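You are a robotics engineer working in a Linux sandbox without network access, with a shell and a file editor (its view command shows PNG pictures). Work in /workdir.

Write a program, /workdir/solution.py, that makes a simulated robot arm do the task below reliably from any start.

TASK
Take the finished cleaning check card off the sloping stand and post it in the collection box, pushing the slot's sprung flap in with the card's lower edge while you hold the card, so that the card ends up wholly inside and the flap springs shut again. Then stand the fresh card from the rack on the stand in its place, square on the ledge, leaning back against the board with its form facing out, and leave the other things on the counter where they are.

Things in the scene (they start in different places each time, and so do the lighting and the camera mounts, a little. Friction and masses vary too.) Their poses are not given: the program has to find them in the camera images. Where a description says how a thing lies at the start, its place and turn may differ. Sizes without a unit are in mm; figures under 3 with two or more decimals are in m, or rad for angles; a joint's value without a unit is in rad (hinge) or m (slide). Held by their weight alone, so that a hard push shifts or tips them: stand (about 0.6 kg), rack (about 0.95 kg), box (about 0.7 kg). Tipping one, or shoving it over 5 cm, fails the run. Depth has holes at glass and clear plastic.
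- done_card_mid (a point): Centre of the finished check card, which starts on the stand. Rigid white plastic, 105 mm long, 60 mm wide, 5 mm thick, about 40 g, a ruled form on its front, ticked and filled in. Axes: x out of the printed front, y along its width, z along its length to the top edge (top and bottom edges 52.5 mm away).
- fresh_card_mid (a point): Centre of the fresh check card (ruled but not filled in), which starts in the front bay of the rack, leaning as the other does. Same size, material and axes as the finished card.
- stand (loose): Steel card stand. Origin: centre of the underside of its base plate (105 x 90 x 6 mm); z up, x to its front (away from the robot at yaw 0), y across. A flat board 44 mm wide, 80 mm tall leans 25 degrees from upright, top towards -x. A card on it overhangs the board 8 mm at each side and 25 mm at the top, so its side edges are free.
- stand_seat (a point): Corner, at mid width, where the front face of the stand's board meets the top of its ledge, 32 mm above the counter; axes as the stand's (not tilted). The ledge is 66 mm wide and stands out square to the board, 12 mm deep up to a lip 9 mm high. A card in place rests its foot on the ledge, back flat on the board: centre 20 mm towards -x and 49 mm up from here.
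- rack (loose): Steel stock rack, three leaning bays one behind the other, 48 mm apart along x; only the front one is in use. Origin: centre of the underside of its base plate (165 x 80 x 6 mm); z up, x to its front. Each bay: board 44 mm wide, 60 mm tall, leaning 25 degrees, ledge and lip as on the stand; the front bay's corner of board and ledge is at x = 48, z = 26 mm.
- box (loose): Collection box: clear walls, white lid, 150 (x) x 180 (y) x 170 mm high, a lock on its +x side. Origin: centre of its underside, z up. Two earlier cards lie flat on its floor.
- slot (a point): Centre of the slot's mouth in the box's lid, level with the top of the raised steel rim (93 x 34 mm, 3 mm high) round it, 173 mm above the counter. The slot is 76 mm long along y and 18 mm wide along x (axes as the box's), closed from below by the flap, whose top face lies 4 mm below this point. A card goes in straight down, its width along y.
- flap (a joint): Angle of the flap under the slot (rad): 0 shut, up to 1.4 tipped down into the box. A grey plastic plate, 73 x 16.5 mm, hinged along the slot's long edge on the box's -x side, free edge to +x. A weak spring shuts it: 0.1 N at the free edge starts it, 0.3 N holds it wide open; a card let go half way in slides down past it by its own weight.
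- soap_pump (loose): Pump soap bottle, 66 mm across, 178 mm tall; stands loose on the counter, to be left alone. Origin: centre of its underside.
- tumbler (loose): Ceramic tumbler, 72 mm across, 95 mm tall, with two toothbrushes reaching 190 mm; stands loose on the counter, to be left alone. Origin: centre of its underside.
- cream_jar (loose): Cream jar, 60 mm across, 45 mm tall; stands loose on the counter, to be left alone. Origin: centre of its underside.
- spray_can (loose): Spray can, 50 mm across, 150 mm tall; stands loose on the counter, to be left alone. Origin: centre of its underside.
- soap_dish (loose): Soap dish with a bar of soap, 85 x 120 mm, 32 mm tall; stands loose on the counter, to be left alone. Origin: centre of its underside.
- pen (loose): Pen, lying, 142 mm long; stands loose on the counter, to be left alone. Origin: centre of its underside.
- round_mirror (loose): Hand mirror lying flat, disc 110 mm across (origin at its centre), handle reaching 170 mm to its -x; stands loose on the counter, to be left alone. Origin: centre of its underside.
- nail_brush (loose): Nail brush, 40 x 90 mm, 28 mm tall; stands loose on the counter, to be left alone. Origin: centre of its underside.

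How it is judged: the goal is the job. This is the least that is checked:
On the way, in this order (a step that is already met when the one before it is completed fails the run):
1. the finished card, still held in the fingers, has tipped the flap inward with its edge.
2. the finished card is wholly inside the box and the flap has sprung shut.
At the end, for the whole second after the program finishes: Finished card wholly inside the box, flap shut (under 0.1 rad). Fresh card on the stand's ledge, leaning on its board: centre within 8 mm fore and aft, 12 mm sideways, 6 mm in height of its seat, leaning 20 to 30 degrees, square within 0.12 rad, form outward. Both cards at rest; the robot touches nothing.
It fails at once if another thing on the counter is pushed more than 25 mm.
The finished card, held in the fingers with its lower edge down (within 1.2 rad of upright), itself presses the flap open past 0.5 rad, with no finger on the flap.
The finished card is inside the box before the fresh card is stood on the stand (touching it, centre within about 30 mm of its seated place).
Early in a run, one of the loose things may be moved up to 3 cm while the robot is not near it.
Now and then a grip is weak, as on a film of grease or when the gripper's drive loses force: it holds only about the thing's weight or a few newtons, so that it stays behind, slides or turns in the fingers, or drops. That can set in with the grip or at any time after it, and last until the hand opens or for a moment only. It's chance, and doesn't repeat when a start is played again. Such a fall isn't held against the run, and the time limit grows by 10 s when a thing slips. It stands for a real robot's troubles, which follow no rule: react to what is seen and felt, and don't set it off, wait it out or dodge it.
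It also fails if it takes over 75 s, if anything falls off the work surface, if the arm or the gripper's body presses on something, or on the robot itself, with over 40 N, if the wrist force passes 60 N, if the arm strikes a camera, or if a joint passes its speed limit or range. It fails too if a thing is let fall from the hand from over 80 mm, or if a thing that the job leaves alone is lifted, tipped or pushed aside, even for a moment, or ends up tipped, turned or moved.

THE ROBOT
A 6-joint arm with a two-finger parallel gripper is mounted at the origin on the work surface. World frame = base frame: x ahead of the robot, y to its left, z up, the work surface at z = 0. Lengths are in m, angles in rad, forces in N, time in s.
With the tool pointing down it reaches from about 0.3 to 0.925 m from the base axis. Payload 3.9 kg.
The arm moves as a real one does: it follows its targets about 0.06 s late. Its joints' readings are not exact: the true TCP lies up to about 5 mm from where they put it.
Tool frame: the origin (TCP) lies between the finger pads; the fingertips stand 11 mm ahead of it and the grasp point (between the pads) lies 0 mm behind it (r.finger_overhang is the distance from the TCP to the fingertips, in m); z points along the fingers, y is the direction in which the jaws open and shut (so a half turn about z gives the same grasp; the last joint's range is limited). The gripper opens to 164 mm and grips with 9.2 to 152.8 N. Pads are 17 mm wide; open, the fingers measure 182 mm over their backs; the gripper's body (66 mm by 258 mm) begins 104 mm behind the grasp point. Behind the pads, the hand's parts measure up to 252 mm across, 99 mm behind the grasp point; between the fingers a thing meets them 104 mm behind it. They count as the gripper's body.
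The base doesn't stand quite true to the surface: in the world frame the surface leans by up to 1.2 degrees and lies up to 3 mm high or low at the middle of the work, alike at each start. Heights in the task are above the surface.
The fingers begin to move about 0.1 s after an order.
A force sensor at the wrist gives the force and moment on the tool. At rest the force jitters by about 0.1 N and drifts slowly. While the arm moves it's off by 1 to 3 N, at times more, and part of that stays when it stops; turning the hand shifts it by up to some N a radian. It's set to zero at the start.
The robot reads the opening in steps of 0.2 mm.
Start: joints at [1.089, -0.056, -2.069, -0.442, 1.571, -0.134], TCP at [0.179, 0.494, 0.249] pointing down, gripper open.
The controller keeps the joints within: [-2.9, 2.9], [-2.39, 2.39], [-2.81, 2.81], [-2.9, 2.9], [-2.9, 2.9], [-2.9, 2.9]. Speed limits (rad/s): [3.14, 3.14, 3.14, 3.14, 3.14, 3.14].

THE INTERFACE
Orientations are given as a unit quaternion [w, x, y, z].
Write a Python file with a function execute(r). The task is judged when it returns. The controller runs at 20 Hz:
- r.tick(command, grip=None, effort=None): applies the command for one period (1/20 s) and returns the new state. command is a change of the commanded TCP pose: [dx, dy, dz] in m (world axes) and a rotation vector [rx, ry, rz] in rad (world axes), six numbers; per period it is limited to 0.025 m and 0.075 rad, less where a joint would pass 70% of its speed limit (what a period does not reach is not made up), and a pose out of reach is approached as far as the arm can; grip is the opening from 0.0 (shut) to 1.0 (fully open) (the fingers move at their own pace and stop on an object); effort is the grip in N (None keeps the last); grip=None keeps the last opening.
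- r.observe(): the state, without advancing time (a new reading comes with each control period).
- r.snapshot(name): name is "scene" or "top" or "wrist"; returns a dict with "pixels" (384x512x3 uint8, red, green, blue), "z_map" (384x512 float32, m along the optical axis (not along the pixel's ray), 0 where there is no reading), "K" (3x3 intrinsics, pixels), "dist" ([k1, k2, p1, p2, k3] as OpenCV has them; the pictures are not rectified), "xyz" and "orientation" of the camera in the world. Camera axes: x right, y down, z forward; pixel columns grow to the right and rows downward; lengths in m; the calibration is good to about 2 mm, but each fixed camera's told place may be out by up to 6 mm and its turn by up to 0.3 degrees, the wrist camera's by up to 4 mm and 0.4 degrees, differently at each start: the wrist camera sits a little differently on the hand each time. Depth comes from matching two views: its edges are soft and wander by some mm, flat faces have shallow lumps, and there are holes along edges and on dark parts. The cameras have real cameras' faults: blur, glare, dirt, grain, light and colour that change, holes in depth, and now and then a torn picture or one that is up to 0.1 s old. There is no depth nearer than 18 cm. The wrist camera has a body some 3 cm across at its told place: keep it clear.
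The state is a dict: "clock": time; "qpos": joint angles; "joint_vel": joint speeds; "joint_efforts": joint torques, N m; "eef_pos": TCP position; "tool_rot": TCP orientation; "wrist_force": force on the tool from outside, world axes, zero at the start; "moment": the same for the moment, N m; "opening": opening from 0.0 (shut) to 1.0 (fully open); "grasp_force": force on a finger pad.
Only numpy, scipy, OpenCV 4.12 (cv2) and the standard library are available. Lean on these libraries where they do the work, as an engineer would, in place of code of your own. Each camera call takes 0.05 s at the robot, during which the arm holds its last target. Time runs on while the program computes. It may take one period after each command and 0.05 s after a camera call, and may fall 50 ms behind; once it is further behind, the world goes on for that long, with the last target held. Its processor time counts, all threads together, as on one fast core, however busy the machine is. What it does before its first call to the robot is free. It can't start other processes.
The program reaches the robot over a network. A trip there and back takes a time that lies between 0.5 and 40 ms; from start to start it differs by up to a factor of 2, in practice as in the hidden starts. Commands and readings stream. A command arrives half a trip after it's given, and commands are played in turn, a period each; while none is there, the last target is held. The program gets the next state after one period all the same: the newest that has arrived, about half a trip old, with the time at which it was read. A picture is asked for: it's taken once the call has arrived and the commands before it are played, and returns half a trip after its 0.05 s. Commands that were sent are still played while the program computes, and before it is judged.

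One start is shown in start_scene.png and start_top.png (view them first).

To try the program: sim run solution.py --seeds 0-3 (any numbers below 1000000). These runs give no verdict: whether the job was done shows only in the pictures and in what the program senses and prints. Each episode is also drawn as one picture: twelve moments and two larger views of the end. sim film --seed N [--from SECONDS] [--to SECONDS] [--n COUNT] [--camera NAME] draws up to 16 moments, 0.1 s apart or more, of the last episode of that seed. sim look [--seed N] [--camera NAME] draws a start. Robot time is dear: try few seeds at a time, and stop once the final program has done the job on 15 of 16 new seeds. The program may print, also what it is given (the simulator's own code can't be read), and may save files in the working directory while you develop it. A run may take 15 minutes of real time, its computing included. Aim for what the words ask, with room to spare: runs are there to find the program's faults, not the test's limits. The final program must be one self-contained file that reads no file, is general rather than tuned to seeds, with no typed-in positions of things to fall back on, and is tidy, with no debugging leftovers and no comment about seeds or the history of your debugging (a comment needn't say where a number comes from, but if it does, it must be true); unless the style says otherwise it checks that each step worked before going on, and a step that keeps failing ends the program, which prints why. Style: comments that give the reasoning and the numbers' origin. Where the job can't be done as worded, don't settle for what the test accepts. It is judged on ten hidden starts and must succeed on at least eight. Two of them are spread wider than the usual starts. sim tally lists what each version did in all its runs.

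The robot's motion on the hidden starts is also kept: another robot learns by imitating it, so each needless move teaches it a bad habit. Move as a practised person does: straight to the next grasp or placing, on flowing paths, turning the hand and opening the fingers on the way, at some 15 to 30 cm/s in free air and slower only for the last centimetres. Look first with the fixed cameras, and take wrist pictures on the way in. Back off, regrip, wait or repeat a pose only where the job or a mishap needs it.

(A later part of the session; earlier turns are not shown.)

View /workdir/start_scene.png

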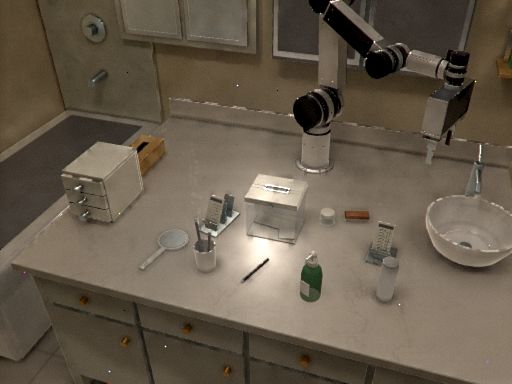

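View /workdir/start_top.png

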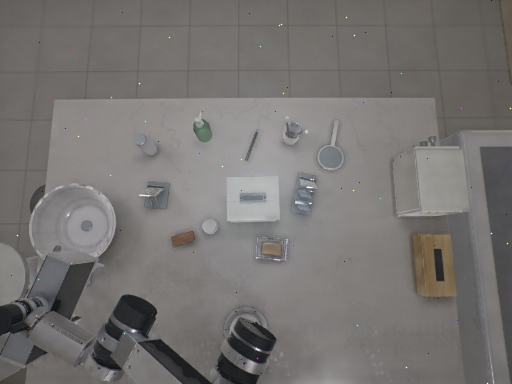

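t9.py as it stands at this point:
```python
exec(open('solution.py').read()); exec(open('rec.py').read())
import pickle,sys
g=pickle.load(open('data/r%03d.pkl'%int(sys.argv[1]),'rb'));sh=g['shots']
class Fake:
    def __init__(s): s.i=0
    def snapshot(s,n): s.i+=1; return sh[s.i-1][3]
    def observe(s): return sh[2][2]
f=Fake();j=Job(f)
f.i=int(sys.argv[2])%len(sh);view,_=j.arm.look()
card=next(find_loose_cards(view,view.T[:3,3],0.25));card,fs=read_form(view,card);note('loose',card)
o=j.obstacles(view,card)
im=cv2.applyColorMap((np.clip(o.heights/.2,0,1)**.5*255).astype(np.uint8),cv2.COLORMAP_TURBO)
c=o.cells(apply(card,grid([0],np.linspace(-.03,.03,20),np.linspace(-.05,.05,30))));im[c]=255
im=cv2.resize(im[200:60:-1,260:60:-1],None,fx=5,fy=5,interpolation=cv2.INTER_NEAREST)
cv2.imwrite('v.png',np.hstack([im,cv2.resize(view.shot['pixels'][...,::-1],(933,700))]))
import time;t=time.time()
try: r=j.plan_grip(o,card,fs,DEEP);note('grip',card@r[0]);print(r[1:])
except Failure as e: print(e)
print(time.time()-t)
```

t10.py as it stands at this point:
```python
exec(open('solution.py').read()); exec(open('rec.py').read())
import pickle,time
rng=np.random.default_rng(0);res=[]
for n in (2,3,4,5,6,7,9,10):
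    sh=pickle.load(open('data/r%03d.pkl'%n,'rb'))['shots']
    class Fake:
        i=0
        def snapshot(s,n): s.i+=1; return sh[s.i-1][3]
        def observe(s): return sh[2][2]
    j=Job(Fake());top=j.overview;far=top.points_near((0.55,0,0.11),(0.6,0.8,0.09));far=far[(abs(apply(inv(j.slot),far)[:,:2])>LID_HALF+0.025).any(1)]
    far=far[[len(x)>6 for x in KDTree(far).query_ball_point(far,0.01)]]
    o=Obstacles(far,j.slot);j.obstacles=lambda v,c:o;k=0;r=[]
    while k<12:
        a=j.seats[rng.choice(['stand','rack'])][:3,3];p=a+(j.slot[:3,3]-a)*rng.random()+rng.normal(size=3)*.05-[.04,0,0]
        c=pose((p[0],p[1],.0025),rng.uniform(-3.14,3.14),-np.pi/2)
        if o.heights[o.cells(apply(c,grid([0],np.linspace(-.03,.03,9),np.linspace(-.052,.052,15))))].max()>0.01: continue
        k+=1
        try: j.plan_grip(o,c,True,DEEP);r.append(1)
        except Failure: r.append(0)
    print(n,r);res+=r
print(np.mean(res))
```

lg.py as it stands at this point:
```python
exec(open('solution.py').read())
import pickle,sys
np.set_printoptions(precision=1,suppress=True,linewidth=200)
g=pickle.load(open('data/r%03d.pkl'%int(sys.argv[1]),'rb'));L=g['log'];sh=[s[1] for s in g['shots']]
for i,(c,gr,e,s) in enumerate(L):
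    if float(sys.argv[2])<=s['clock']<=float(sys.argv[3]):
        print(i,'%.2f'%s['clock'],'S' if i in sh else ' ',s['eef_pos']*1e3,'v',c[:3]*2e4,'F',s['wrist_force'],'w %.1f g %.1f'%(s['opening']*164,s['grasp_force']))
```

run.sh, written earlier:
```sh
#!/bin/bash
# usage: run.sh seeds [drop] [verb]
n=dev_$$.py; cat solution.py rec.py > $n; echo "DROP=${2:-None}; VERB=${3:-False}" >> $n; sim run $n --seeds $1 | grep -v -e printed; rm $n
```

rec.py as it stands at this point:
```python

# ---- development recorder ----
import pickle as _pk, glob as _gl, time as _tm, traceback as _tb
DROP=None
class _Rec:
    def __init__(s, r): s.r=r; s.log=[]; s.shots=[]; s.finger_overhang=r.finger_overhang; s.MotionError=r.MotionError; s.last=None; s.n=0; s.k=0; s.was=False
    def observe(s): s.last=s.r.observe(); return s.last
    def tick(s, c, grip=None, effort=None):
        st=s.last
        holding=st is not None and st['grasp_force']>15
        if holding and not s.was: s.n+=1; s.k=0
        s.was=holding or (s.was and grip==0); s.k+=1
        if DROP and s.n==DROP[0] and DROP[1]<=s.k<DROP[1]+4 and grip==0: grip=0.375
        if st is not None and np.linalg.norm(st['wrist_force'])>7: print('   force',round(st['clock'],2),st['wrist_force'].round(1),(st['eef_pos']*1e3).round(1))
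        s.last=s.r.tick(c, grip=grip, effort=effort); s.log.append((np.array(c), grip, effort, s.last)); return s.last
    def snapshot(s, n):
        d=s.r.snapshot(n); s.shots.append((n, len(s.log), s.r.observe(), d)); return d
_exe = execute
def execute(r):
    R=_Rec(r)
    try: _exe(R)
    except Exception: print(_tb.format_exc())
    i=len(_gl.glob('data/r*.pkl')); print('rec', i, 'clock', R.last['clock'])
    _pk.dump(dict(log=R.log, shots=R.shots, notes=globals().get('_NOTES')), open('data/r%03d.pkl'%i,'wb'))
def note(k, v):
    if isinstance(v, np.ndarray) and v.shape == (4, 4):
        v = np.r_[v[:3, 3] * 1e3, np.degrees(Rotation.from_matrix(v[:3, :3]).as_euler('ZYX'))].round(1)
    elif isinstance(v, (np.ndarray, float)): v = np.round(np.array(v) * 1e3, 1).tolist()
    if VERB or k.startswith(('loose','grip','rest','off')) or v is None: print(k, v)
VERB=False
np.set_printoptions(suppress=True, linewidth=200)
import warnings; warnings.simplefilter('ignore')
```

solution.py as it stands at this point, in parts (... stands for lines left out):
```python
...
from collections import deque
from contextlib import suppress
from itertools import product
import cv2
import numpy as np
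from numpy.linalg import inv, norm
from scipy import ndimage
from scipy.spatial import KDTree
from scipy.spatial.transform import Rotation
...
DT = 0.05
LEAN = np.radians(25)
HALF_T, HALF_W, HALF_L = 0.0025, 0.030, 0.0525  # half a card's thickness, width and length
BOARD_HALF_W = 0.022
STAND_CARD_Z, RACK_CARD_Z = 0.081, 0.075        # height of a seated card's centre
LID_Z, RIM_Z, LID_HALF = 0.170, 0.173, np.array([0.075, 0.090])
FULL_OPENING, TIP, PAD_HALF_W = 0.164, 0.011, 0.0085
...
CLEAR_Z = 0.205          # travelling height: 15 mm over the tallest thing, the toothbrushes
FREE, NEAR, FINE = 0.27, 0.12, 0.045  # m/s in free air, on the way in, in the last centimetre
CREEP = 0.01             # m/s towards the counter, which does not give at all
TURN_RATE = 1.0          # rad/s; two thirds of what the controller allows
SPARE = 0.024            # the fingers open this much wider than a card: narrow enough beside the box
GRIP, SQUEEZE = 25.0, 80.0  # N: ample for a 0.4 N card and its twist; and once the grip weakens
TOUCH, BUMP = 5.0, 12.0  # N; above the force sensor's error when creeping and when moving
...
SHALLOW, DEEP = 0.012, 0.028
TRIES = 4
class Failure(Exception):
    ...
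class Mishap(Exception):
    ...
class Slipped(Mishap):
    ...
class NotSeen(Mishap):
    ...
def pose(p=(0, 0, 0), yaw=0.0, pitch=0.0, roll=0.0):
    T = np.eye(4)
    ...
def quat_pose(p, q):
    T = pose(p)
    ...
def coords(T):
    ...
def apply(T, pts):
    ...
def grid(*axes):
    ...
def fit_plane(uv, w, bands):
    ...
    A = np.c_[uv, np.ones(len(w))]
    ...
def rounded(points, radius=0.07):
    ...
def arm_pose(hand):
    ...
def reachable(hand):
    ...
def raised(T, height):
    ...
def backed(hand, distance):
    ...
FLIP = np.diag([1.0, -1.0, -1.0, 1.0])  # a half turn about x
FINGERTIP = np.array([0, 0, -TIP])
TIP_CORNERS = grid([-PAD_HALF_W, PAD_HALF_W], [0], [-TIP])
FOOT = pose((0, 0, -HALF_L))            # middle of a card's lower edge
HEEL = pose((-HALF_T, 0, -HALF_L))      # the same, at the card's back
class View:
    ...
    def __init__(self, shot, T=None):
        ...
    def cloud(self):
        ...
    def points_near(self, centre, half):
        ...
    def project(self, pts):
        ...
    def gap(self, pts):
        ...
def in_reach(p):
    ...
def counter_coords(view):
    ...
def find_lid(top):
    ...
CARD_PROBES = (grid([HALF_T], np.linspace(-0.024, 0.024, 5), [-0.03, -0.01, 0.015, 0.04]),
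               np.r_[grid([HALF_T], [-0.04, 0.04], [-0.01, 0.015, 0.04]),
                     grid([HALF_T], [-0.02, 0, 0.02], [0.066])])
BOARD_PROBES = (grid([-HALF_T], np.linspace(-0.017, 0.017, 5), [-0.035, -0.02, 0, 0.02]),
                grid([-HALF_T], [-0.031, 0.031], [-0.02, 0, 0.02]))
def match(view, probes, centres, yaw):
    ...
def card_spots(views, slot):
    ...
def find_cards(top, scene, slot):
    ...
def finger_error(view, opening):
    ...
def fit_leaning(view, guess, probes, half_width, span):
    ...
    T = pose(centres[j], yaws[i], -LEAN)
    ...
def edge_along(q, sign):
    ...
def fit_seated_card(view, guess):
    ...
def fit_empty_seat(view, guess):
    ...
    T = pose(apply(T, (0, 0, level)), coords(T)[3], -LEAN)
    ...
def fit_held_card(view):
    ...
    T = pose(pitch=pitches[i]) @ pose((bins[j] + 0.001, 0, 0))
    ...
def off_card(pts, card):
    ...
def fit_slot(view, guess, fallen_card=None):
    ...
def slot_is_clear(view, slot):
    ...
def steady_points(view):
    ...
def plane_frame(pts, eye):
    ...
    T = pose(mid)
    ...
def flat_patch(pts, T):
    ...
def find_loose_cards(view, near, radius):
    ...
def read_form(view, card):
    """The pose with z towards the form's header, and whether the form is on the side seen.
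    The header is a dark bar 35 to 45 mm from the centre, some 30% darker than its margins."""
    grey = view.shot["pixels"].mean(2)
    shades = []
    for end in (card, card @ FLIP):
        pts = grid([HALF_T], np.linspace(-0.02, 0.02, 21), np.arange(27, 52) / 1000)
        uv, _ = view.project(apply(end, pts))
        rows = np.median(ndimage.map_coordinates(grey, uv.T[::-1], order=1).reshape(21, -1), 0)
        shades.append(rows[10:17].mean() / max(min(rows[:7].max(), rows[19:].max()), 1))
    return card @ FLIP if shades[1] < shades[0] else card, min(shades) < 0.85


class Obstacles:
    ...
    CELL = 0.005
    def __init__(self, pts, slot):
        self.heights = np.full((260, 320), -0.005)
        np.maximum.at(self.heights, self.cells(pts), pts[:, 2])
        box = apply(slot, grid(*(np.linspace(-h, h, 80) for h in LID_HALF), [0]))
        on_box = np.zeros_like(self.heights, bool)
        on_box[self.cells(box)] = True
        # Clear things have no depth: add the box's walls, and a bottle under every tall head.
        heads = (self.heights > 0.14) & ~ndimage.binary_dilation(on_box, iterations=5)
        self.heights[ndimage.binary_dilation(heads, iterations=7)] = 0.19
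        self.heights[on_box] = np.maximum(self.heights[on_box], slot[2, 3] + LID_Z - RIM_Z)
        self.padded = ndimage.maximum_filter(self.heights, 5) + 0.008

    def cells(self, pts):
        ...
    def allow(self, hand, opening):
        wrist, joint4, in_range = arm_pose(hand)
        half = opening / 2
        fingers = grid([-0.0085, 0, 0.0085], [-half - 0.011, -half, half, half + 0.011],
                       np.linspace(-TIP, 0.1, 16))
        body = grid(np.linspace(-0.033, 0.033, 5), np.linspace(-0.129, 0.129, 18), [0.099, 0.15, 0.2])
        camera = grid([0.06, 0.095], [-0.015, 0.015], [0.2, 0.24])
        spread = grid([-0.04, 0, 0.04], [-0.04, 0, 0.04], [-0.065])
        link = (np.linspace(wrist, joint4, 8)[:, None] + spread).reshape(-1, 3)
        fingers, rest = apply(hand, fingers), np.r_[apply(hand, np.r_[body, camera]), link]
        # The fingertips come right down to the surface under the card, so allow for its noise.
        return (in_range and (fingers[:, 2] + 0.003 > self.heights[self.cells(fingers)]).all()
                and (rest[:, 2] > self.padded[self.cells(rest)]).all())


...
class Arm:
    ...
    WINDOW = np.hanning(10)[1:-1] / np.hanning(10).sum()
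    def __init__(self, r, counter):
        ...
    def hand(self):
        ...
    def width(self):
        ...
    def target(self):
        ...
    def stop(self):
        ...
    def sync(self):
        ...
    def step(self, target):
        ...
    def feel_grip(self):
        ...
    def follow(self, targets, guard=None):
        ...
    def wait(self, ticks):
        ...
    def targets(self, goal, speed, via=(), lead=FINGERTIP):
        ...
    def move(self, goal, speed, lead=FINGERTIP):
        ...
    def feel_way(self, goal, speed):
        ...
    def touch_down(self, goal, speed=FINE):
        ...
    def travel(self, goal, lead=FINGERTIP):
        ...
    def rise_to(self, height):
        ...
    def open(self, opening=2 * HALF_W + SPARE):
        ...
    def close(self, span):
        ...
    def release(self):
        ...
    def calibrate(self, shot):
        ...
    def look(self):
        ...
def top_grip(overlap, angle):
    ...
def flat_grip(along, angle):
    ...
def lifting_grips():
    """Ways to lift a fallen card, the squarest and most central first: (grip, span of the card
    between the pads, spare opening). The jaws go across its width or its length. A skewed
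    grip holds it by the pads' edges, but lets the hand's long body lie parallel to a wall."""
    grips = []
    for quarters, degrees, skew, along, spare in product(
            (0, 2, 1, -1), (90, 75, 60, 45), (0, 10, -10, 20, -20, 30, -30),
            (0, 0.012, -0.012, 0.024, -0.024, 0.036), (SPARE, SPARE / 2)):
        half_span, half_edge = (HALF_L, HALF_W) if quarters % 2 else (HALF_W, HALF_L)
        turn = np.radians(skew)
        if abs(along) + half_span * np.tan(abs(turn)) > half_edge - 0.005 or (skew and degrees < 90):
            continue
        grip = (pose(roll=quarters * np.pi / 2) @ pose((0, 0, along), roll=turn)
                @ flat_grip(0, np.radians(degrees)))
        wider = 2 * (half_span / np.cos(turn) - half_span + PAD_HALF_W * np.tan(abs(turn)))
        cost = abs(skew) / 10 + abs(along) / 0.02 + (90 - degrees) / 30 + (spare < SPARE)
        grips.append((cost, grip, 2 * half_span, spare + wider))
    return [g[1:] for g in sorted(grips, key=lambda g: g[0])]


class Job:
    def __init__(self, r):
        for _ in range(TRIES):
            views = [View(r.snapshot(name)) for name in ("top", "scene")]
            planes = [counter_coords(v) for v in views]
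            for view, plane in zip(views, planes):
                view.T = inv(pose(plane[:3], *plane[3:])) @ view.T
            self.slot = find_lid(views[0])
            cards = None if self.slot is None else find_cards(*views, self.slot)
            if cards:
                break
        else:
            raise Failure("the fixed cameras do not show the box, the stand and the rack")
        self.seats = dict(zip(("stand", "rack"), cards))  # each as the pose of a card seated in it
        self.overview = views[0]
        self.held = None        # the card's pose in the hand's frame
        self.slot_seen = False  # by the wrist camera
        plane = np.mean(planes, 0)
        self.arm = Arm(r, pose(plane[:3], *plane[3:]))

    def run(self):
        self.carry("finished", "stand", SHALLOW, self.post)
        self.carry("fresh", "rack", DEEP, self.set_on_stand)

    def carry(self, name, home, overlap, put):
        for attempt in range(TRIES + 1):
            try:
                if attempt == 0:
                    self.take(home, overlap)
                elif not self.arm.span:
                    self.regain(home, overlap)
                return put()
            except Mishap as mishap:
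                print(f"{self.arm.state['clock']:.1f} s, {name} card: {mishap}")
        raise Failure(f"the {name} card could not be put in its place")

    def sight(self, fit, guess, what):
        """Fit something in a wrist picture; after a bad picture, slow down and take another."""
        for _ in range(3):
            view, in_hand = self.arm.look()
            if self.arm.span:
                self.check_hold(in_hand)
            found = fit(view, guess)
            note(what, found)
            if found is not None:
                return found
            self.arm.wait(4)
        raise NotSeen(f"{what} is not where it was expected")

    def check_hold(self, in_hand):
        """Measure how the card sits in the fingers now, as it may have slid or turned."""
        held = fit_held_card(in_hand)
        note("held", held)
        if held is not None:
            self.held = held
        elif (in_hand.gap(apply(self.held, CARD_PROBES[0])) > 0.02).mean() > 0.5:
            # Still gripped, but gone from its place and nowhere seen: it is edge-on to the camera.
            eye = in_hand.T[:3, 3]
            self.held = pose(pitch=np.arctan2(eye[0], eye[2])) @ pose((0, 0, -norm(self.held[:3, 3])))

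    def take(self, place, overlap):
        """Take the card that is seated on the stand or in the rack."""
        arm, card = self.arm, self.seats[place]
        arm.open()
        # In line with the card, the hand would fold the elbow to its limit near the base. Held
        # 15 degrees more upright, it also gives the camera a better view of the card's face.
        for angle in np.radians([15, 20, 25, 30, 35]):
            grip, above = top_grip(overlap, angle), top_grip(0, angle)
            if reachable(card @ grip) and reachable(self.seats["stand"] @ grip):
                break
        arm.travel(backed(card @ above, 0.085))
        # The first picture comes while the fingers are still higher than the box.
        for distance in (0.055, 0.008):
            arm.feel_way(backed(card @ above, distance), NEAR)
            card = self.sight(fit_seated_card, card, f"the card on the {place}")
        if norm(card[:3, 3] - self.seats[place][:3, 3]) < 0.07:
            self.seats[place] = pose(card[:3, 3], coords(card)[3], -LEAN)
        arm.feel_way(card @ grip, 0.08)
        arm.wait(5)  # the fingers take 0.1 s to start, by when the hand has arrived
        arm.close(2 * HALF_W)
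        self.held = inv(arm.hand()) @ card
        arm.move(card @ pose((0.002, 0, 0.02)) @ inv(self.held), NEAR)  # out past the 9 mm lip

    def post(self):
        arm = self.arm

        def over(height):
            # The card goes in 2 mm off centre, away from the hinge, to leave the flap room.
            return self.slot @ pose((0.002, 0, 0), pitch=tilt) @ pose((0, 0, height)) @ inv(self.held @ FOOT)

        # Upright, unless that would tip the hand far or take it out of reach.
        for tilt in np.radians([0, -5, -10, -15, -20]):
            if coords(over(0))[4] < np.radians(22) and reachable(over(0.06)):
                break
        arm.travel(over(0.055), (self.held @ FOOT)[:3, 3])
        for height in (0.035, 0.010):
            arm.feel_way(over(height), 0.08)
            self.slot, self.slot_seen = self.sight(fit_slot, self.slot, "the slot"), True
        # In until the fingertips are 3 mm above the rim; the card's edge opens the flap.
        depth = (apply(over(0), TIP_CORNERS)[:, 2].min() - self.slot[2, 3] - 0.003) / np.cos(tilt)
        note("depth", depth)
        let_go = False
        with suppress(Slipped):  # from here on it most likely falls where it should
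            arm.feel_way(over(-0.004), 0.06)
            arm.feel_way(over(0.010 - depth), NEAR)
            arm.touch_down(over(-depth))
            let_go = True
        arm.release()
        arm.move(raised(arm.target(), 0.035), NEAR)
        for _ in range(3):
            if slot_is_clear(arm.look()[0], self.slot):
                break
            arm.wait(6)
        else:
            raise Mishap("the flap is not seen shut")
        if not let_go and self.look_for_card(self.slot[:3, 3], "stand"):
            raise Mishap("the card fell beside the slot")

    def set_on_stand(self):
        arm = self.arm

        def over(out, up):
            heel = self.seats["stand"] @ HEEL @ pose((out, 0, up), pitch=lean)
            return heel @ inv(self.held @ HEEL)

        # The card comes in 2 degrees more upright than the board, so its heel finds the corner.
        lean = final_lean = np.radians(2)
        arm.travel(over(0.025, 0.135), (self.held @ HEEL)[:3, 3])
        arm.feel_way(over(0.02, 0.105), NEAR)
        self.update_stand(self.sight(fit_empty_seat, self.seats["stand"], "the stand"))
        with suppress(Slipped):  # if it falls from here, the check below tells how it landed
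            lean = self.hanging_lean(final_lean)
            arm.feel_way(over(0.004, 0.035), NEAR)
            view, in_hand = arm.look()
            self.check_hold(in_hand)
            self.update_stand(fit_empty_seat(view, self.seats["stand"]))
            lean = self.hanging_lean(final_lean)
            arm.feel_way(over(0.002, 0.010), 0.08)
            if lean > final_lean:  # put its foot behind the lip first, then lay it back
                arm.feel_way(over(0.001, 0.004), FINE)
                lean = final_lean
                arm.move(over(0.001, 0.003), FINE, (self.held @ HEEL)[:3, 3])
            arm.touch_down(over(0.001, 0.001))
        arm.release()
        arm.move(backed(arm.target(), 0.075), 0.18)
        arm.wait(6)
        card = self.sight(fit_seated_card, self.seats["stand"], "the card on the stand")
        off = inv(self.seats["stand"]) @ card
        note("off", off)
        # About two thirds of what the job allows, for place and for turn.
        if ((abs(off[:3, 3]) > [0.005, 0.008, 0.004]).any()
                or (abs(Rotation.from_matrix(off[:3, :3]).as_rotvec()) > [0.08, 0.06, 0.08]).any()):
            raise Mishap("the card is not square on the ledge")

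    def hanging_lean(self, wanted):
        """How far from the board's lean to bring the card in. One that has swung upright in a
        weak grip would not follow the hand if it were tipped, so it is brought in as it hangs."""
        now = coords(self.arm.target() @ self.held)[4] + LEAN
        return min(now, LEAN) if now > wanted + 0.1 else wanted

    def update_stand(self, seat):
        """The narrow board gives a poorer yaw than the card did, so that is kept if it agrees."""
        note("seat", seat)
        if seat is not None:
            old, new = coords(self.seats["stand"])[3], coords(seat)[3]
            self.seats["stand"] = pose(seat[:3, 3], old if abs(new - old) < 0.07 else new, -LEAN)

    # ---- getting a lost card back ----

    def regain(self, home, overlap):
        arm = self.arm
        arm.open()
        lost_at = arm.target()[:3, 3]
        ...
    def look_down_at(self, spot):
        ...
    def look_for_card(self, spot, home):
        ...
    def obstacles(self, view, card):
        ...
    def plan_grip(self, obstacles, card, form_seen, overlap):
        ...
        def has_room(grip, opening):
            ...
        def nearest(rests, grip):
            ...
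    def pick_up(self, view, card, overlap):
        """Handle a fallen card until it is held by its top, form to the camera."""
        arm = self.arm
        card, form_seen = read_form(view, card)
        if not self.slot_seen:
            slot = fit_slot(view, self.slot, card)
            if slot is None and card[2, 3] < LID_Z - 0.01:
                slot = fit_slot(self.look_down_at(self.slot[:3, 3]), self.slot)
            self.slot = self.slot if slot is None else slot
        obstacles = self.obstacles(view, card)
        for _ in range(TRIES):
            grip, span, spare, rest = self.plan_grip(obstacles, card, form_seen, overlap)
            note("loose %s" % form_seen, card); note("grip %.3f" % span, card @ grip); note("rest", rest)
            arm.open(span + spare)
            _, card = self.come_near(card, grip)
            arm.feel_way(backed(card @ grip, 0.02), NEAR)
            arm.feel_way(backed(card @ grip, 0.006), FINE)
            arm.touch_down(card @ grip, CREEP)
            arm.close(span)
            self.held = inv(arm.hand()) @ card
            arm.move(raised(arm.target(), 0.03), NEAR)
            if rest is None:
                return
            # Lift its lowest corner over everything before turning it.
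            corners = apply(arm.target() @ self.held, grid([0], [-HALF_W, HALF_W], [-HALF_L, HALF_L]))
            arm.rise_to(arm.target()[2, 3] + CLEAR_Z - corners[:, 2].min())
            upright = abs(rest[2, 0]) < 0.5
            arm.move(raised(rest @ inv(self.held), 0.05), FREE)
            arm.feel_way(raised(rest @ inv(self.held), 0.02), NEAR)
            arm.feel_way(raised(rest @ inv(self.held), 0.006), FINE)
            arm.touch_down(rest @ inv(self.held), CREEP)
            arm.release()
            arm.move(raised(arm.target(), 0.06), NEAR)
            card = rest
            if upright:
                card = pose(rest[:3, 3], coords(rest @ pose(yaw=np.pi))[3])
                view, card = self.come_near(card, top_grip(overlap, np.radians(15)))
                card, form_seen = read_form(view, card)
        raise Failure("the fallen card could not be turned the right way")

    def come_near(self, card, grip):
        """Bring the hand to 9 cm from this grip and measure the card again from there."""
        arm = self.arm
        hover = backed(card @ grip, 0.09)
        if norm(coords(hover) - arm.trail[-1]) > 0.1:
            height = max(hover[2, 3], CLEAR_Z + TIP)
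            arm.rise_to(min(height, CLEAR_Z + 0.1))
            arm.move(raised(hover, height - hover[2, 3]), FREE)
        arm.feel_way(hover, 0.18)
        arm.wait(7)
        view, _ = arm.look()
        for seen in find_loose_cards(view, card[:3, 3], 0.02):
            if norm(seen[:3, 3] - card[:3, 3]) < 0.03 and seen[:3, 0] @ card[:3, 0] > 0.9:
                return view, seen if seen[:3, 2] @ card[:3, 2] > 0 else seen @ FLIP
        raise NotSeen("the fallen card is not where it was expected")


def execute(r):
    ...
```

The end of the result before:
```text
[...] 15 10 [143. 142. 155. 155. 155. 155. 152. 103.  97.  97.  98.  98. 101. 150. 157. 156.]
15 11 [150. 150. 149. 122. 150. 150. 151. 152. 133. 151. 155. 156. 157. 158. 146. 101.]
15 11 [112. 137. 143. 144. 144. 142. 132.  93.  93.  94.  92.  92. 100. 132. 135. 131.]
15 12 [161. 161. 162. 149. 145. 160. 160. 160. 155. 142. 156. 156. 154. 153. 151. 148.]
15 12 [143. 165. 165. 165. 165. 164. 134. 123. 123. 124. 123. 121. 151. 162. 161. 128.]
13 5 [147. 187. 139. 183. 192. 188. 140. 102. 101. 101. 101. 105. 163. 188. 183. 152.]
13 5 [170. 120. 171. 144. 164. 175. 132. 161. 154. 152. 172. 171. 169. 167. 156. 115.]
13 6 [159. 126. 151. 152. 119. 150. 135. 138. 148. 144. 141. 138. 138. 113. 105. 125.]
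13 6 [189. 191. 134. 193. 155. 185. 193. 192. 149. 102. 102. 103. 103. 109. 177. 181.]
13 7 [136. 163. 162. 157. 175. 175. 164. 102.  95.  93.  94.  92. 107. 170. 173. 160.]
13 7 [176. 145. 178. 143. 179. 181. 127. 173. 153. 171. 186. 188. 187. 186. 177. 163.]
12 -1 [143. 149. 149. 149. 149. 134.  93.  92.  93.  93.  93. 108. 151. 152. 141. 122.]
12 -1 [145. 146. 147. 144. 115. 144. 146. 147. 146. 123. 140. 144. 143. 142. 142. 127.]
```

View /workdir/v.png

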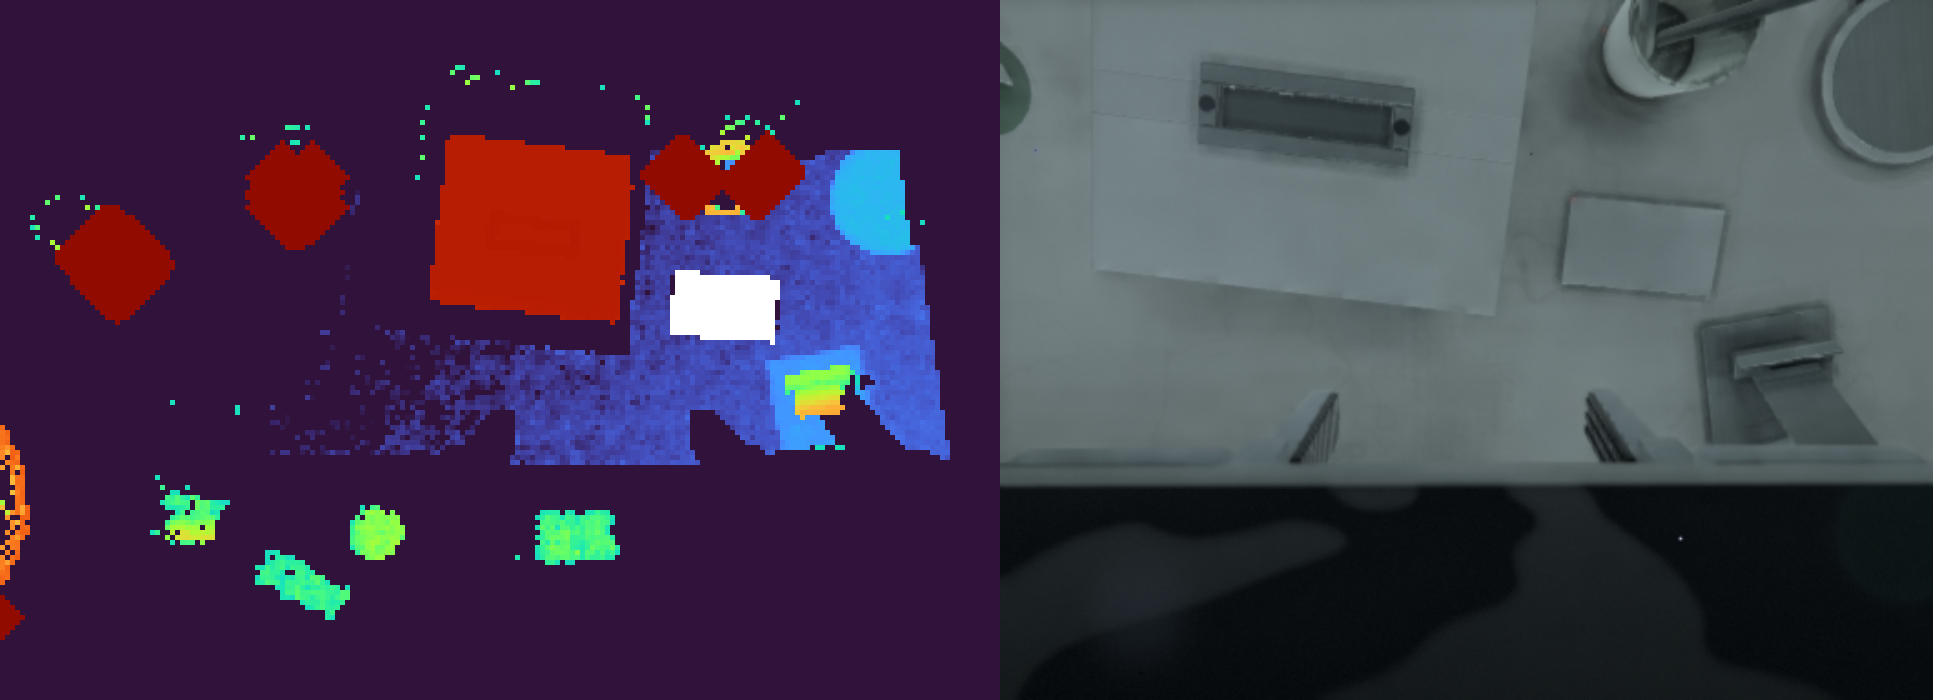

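```bash
cd /workdir; python3 - <<'E'
s=open('solution.py').read()
def rep(a,b):
    global s
    assert s.count(a)==1,(a,s.count(a)); s=s.replace(a,b)
rep('''    """The pose with z towards the form's header, and whether the form is on the side seen.
    The header is a dark bar 35 to 45 mm from the centre, some 30% darker than its margins."""''','''    """The pose with z towards the form's header, and the header's brightness against its margins.
    It is a bar 35 to 45 mm from the centre that reads 0.5 to 0.9; the blank back reads 1."""''')
rep('max(min(rows[:7].max(), rows[19:].max()), 1))','max((rows[:7].max() + rows[19:].max()) / 2, 1))')
rep('else card, min(shades) < 0.85','else card, min(shades)')
rep('''        card, form_seen = read_form(view, card)
        if not self.slot_seen''','''        card, shade = read_form(view, card)
        form_seen = shade < 0.88
        if not self.slot_seen''')
rep('''                card, form_seen = read_form(view, card)
''','''                other_side, (card, shade) = shade, read_form(view, card)
                form_seen = shade < other_side
''')
rep('''        self.heights[ndimage.binary_dilation(heads, iterations=7)] = 0.19
''','''        bottles = ndimage.distance_transform_edt(~heads) * self.CELL < 0.021
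        self.heights[bottles] = np.maximum(self.heights[bottles], 0.14)
''')
rep('ndimage.maximum_filter(self.heights, 5) + 0.008','ndimage.maximum_filter(self.heights, 5) + 0.005')
rep('''        fingers, rest = apply(hand, fingers), np.r_[apply(hand, np.r_[body, camera]), link]''','''        fingers, rest = apply(hand, fingers), np.r_[apply(hand, np.r_[body, camera]), link]''')
rep('[0.099, 0.15, 0.2])','[0.102, 0.15, 0.2])')
open('solution.py','w').write(s)
E
python3 t9.py 17 -1 2>&1 | tail -7;python3 t9.py 12 -1 2>&1 | tail -3; python3 t10.py | tail -1
```

```text
loose [ 595.7 -222.     3.1   24.9  -89.4   61.2]
there is no room for the hand round the fallen card
0.12167000770568848
loose [ 416.9 -148.     2.7   57.5  -89.6   23.7]
there is no room for the hand round the fallen card
0.1250460147857666
0.9270833333333334
```

```bash
cd /workdir; sed -i 's/s.k<DROP\[1\]+4 and grip==0: grip=0.375/s.k<DROP[1]+(DROP[2] if len(DROP)>2 else 4) and grip==0: grip=DROP[3] if len(DROP)>2 else 0.375/' rec.py;  ./run.sh 9 "(2,35)"; ./run.sh 14 "(2,30,12,0.3656)" True
```

```text
seed 9: ran (16.39 s, 0.77 s of it while the program computed)
  peaks (forces smoothed over 0.04 s; joint_speed as a share of its limit): {'wrist_N': 3.42, 'joint_speed': 0.42}
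    12.9 s, fresh card: the card slipped out of the fingers
    Stopped: there is no room for the hand round the fallen card
    rec 19 clock 14.925
seed 9 drawn, picture: /workdir/pics/film_33_9.png
1 run
seed 14: ran (17.91 s, 0.12 s of it while the program computed)
  peaks (forces smoothed over 0.04 s; joint_speed as a share of its limit): {'wrist_N': 4.34, 'joint_speed': 0.4}
    the card on the stand [526.8 322.6  81.7   6.4 -24.9   0. ]
    the card on the stand [527.  322.6  81.4   7.  -25.1   0. ]
    held [ 12.8   0.  -50.    0.  -15.    0. ]
    the slot [671.4 -75.  174.2  11.3   0.    0. ]
    held [ 14.    0.  -52.7   0.  -15.5   0. ]
    the slot [670.8 -75.4 174.3  11.3   0.    0. ]
    depth 91.2
    the card on the rack [ 550.2 -267.8   77.   -12.   -25.5    0. ]
    the card on the rack [ 550.2 -267.6   77.   -12.   -25.2    0. ]
    held [  9.4   0.  -34.1   0.  -15.    0. ]
    the stand [526.8 322.7  81.4   6.4 -25.   -0. ]
    seat [526.8 322.7  81.4   6.4 -25.   -0. ]
    held [  9.4   0.  -34.4   0.  -14.8   0. ]
    seat [527.1 323.   81.4   4.4 -25.    0. ]
    the card on the stand [526.8 323.4  81.7   7.4 -25.    0. ]
    off [-0.1  0.4  0.3  0.3  0.   0.2]
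    rec 20 clock 16.5417
seed 14 drawn, picture: /workdir/pics/film_34_14.png
1 run
```

```bash
cd /workdir; python3 t9.py 19 -1 2>&1 | tail -7; python3 lg.py 20 12 14 | awk 'NR%2' | cut -c1-120
```

View /workdir/v.png

```text
loose [360.8  -2.3   6.6 118.  -89.5  69.6]
there is no room for the hand round the fallen card
0.11800765991210938
224 12.01   [ 530.3 -220.4  280.9] v [-20.9 255.4  48.1] F [-0.1 -1.1  3. ] w 59.6 g 25.0
226 12.11   [ 528.6 -194.9  286.1] v [-22.2 264.6  11. ] F [-0.3 -0.5  0.6] w 59.6 g 25.0
228 12.21   [ 526.2 -168.2  286.9] v [-22.4 265.5   2.9] F [ 0.6  0.4 -0.9] w 59.6 g 25.0
230 12.31   [ 523.9 -141.6  287.1] v [-22.3 265.6   2.6] F [ 0.2  1.  -0.2] w 59.6 g 25.0
232 12.41   [ 521.7 -115.   287.3] v [-22.3 265.6   2.6] F [-1.   0.1 -1.1] w 59.6 g 25.0
234 12.51   [519.5 -88.3 287.5] v [-22.2 265.6   2.6] F [ 1.  -1.3 -0.2] w 59.6 g 25.0
236 12.61   [517.3 -61.7 287.8] v [-22.2 265.6   2.6] F [-0.4  0.2  0.1] w 59.6 g 25.0
238 12.71   [515.1 -35.1 288.1] v [-22.1 265.7   2.6] F [ 0.9  0.1 -0. ] w 59.6 g 25.0
240 12.81   [512.9  -8.5 288.3] v [-22.1 265.7   2.6] F [ 1.  -0.5 -0.5] w 59.6 g 25.0
242 12.91   [510.7  18.1 288.6] v [-22.  265.7   2.6] F [-0.4  1.3 -0.5] w 59.6 g 25.0
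244 13.01   [508.2  44.7 288.4] v [-22.  265.7   2.6] F [-0.4  1.8 -1.4] w 60.0 g 1.5
246 13.11   [505.4  71.3 288.4] v [-21.9 265.8   2.6] F [-0.   0.7  0.1] w 60.0 g 1.2
248 13.21   [503.2  97.9 288.7] v [-21.9 265.8   2.6] F [0.3 0.9 0.2] w 59.0 g 80.0
250 13.31   [501.  124.5 289. ] v [-21.8 265.8   2.6] F [-0.4 -1.  -0.7] w 59.0 g 80.0
252 13.41   [498.8 151.  289.3] v [-21.8 265.9   2.6] F [-0.9 -0.3 -1.1] w 59.0 g 80.0
254 13.51   [496.7 177.6 289.6] v [-21.7 265.9   2.6] F [-1.3 -1.   0.4] w 59.0 g 80.0
256 13.61   [494.5 204.2 289.8] v [-21.7 265.9   1.6] F [ 1.1 -0.2 -0.4] w 59.0 g 80.0
258 13.71   [492.4 230.8 289.9] v [-21.7 265.1  -8.3] F [-0.2 -1.3 -1. ] w 59.0 g 80.0
260 13.81   [489.9 257.1 288.4] v [-21.5 255.8 -46. ] F [ 0.6 -0.1 -0.5] w 59.0 g 80.0
262 13.91   [488.  282.2 283.2] v [ -17.7  207.3 -121.2] F [1.5 1.2 1.7] w 59.0 g 80.0
```

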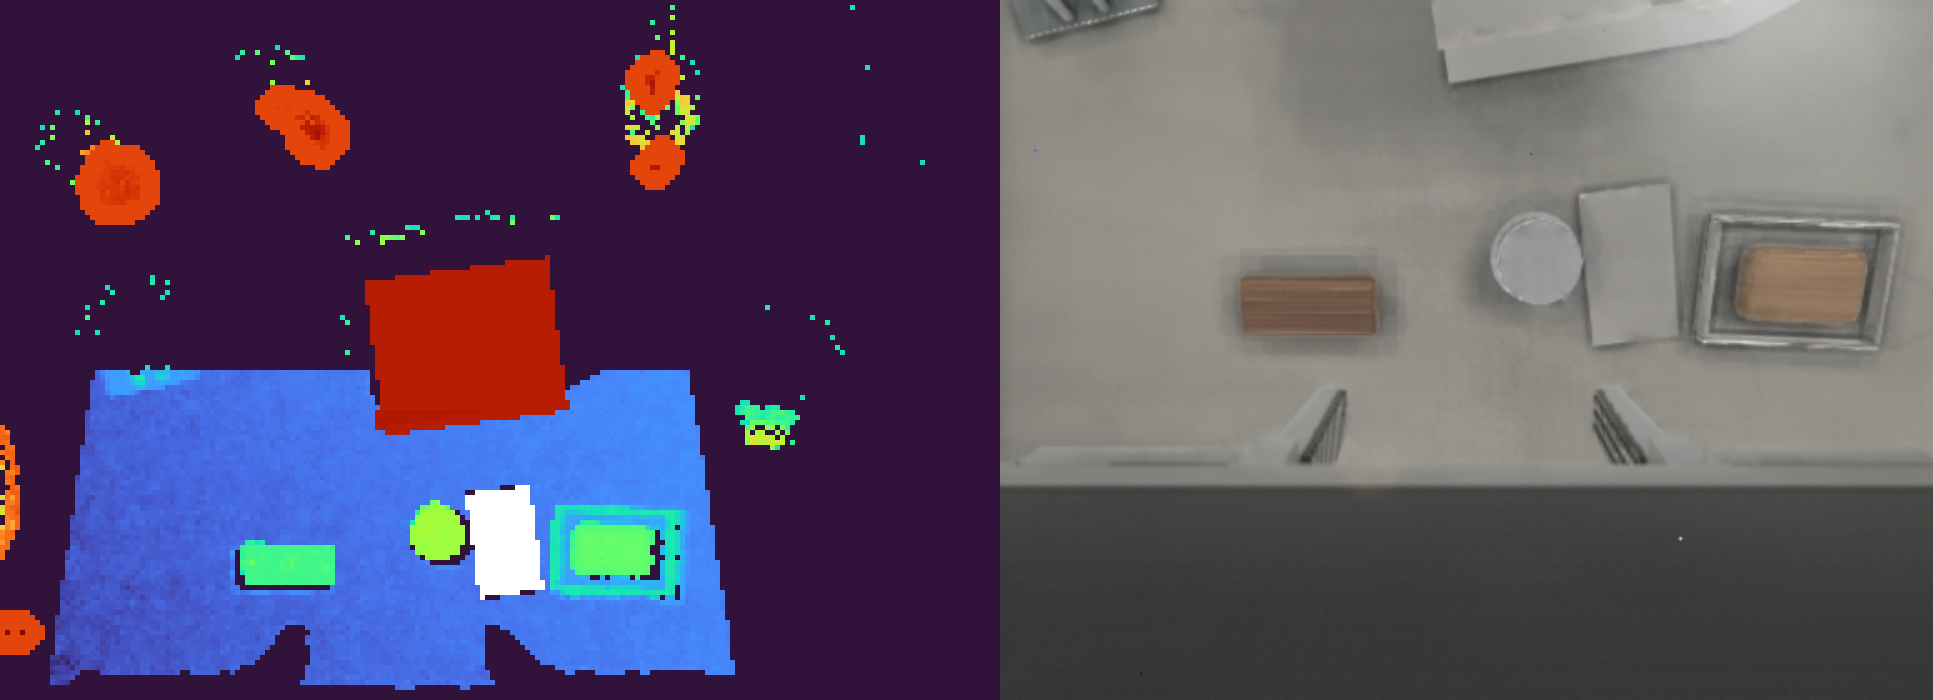

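```bash
cd /workdir; python3 - <<'E'
s=open('solution.py').read()
def rep(a,b):
    global s
    assert s.count(a)==1,(a,s.count(a)); s=s.replace(a,b)
rep('(0, 0.012, -0.012, 0.024, -0.024, 0.036)','(0, 0.011, -0.011, 0.022, -0.022, 0.033, 0.044)')
rep('''        if held is not None:
            self.held = held
''','''        if held is not None:
            # Its lower edge is seen to 3 mm only, so a smaller slide is taken to be none.
            slide = (inv(held) @ self.held)[2, 3]
            self.held = held @ pose((0, 0, slide)) if abs(slide) < 0.003 else held
''')
rep('''        self.update_stand(self.sight(fit_empty_seat, self.seats["stand"], "the stand"))
''','''        seat = self.sight(fit_empty_seat, self.seats["stand"], "the stand")
        # The narrow board gives a poorer yaw than the card on it did: keep that if it agrees.
        yaw = coords(self.seats["stand"])[3]
        yaw = yaw if abs(coords(seat)[3] - yaw) < 0.07 else coords(seat)[3]
        self.seats["stand"] = pose(seat[:3, 3], yaw, -LEAN)
''')
rep('''            self.update_stand(fit_empty_seat(view, self.seats["stand"]))
''','''            seat = fit_empty_seat(view, self.seats["stand"])
            if seat is not None:  # by now the card may hide too much of the board
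                self.seats["stand"] = pose(seat[:3, 3], yaw, -LEAN)
''')
i=s.index('    def update_stand');j=s.index('    # ---- getting a lost')
s=s[:i]+s[j:]
open('solution.py','w').write(s)
E
python3 t9.py 19 -1 2>&1 | tail -7; python3 t9.py 12 -1 2>&1 | tail -7; ./run.sh 14 "(2,30,10,0.36585)" True;  ./run.sh 9 "(2,35)"
```

```text
loose [360.8  -2.3   6.6 118.  -89.5  69.6]
there is no room for the hand round the fallen card
0.17487716674804688
loose [ 416.9 -148.     2.7   57.5  -89.6   23.7]
there is no room for the hand round the fallen card
0.19285321235656738
seed 14: ran (17.87 s, 0.07 s of it while the program computed)
  peaks (forces smoothed over 0.04 s; joint_speed as a share of its limit): {'wrist_N': 4.36, 'joint_speed': 0.41}
    the card on the stand [527.  322.8  80.9   6.6 -24.7   0. ]
    the card on the stand [526.9 322.8  81.1   7.5 -25.5  -0. ]
    held [ 13.1   0.  -51.8   0.  -14.7   0. ]
    the slot [671.1 -75.1 173.8  11.2   0.    0. ]
    held [ 12.9   0.  -50.9   0.  -14.6   0. ]
    the slot [670.7 -75.2 173.8  10.4   0.    0. ]
    depth 88.4
    the card on the rack [ 550.  -267.9   76.8  -12.2  -25.3    0. ]
    the card on the rack [ 550.2 -267.4   76.6  -11.2  -25.1    0. ]
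    held [  9.6   0.  -35.2   0.  -15.    0. ]
    the stand [526.8 323.   81.1   6.7 -25.    0. ]
    held [  9.8   0.  -35.8   0.  -15.1   0. ]
    the card on the stand [526.4 326.   81.2   7.3 -25.    0. ]
    off [-0.4  0.7  0.3 -0.2  0.  -0.1]
    rec 21 clock 16.5
seed 14 drawn, picture: /workdir/pics/film_35_14.png
1 run
seed 9: ran (25.96 s, 1.0 s of it while the program computed)
  peaks (forces smoothed over 0.04 s; joint_speed as a share of its limit): {'wrist_N': 3.46, 'joint_speed': 0.42}
    12.9 s, fresh card: the card slipped out of the fingers
    loose False [449.2 109.6   3.6 142.7 -89.5 125.7]
    grip 0.105 [427.1 110.2  13.   -1.6  -0.4  -0.3]
    rest [505.9 102.4 173.4 -81.2 -90.    0. ]
    16.3 s, fresh card: the fallen card is not where it was expected
    loose False [449.8 110.1   3.6  96.6 -89.7 172.1]
    grip 0.105 [427.8 110.7  13.   -1.3  -0.   -0.3]
    rest [505.9 102.4 173.4 -81.2 -90.    0. ]
    19.1 s, fresh card: the fallen card is not where it was expected
    loose False [449.6 109.6   3.6 121.4 -89.7 146.5]
    grip 0.105 [427.6 110.4  13.   -2.   -0.2  -0.2]
    rest [505.9 102.4 173.4 -81.2 -90.    0. ]
    21.9 s, fresh card: the fallen card is not where it was expected
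    loose False [449.4 110.1   3.6 119.  -89.6 147.8]
    grip 0.105 [427.5 111.3  13.   -3.2  -0.2  -0.3]
    rest [505.9 102.4 173.4 -81.2 -90.    0. ]
    24.6 s, fresh card: the fallen card is not where it was expected
    Stopped: the fresh card could not be put in its place
    rec 22 clock 24.5917
seed 9 drawn, picture: /workdir/pics/film_36_9.png
1 run
```

```bash
cd /workdir; python3 - <<'E'
s=open('solution.py').read()
def rep(a,b):
    global s
    assert s.count(a)==1,(a,s.count(a)); s=s.replace(a,b)
rep('(0, 0.011, -0.011, 0.022, -0.022, 0.033, 0.044)','np.arange(-4, 5) * 0.011')
rep('''        raise NotSeen("the fallen card is not where it was expected")''','''        # The hand may hide one end of it; then it is enough that the rest is in its place.
        gap = view.gap(apply(card, CARD_PROBES[0]))
        if (abs(gap) < 0.003).mean() < 0.4:
            raise NotSeen("the fallen card is not where it was expected")
        return view, card''')
open('solution.py','w').write(s)
E
python3 t9.py 19 -1 2>&1 | tail -7; python3 t10.py | tail -1
cat > swing.py <<'E'
_tg=top_grip
def _take(self,place,overlap,_t=Job.take):
    global top_grip
    top_grip=lambda o,a:_tg(o,np.radians(-9))
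    _t(self,place,overlap); top_grip=_tg
    self.held=inv(_tg(overlap,np.radians(15)))
Job.take=_take; VERB=True
E
cat solution.py rec.py swing.py > dev.py; sim run dev.py --seeds 10; ./run.sh 9 "(2,35)"
```

```text
loose [360.8  -2.3   6.6 118.  -89.5  69.6]
there is no room for the hand round the fallen card
0.1807548999786377
0.9270833333333334
seed 10: ran (22.66 s, 0.36 s of it while the program computed)
  peaks (forces smoothed over 0.04 s; joint_speed as a share of its limit): {'wrist_N': 4.15, 'joint_speed': 0.61}
  printed:
    the card on the stand [ 619.6 -265.6   85.1   11.8  -25.     0. ]
    the card on the stand [ 619.4 -265.3   86.1   10.4  -24.9    0. ]
    held [ -8.5   0.  -51.    0.    8.5   0. ]
    the slot [552.1   0.2 177.6  -9.    0.    0. ]
    held [ -8.8   0.  -52.4   0.    8.6   0. ]
    the slot [552.2   0.  177.5  -9.    0.    0. ]
    depth 89.0
    the card on the rack [639.4 243.2  78.9  -4.8 -25.2  -0. ]
    the card on the rack [639.7 243.2  79.   -4.3 -25.3   0. ]
    held [ -5.1   0.  -30.2   0.    8.8   0. ]
    the stand [ 619.4 -267.2   86.1   10.9  -25.     0. ]
    held [ -3.5   0.  -18.2   0.    9.1   0. ]
    the card on the stand None
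    the card on the stand None
    the card on the stand None
    18.6 s, fresh card: the card on the stand is not where it was expected
    the card on the stand None
    the card on the stand None
    the card on the stand None
    Stopped: there is no room for the hand round the fallen card
    rec 23 clock 21.0083
seed 10 drawn, picture: /workdir/pics/film_37_10.png
1 run
seed 9: ran (34.06 s, 0.22 s of it while the program computed)
  peaks (forces smoothed over 0.04 s; joint_speed as a share of its limit): {'wrist_N': 7.23, 'joint_speed': 0.56}
    3.7 s, finished card: the grip went weak
    7.8 s, finished card: the card slipped out of the fingers
    loose True [ 541.1    8.4  176.5 -177.4  -86.4  -94.2]
    grip 0.060 [540.5   8.4 185.9  88.4  -0.3  -3.5]
    rest [528.9 -30.9 174.2  99.6 -90.    0. ]
       force 12.3 [-2.4 -0.3  7.5] [541.9   7.1 186.1]
    loose True [528.9 -30.9 174.2  99.6 -90.    0. ]
    grip 0.060 [537.  -79.1 174.2  99.6 -50.    0. ]
    rest None
    off [-0.1 -0.1 -0.2 -0.2 -0.4 -0.1]
    rec 24 clock 32.7
seed 9 drawn, picture: /workdir/pics/film_38_9.png
1 run
```

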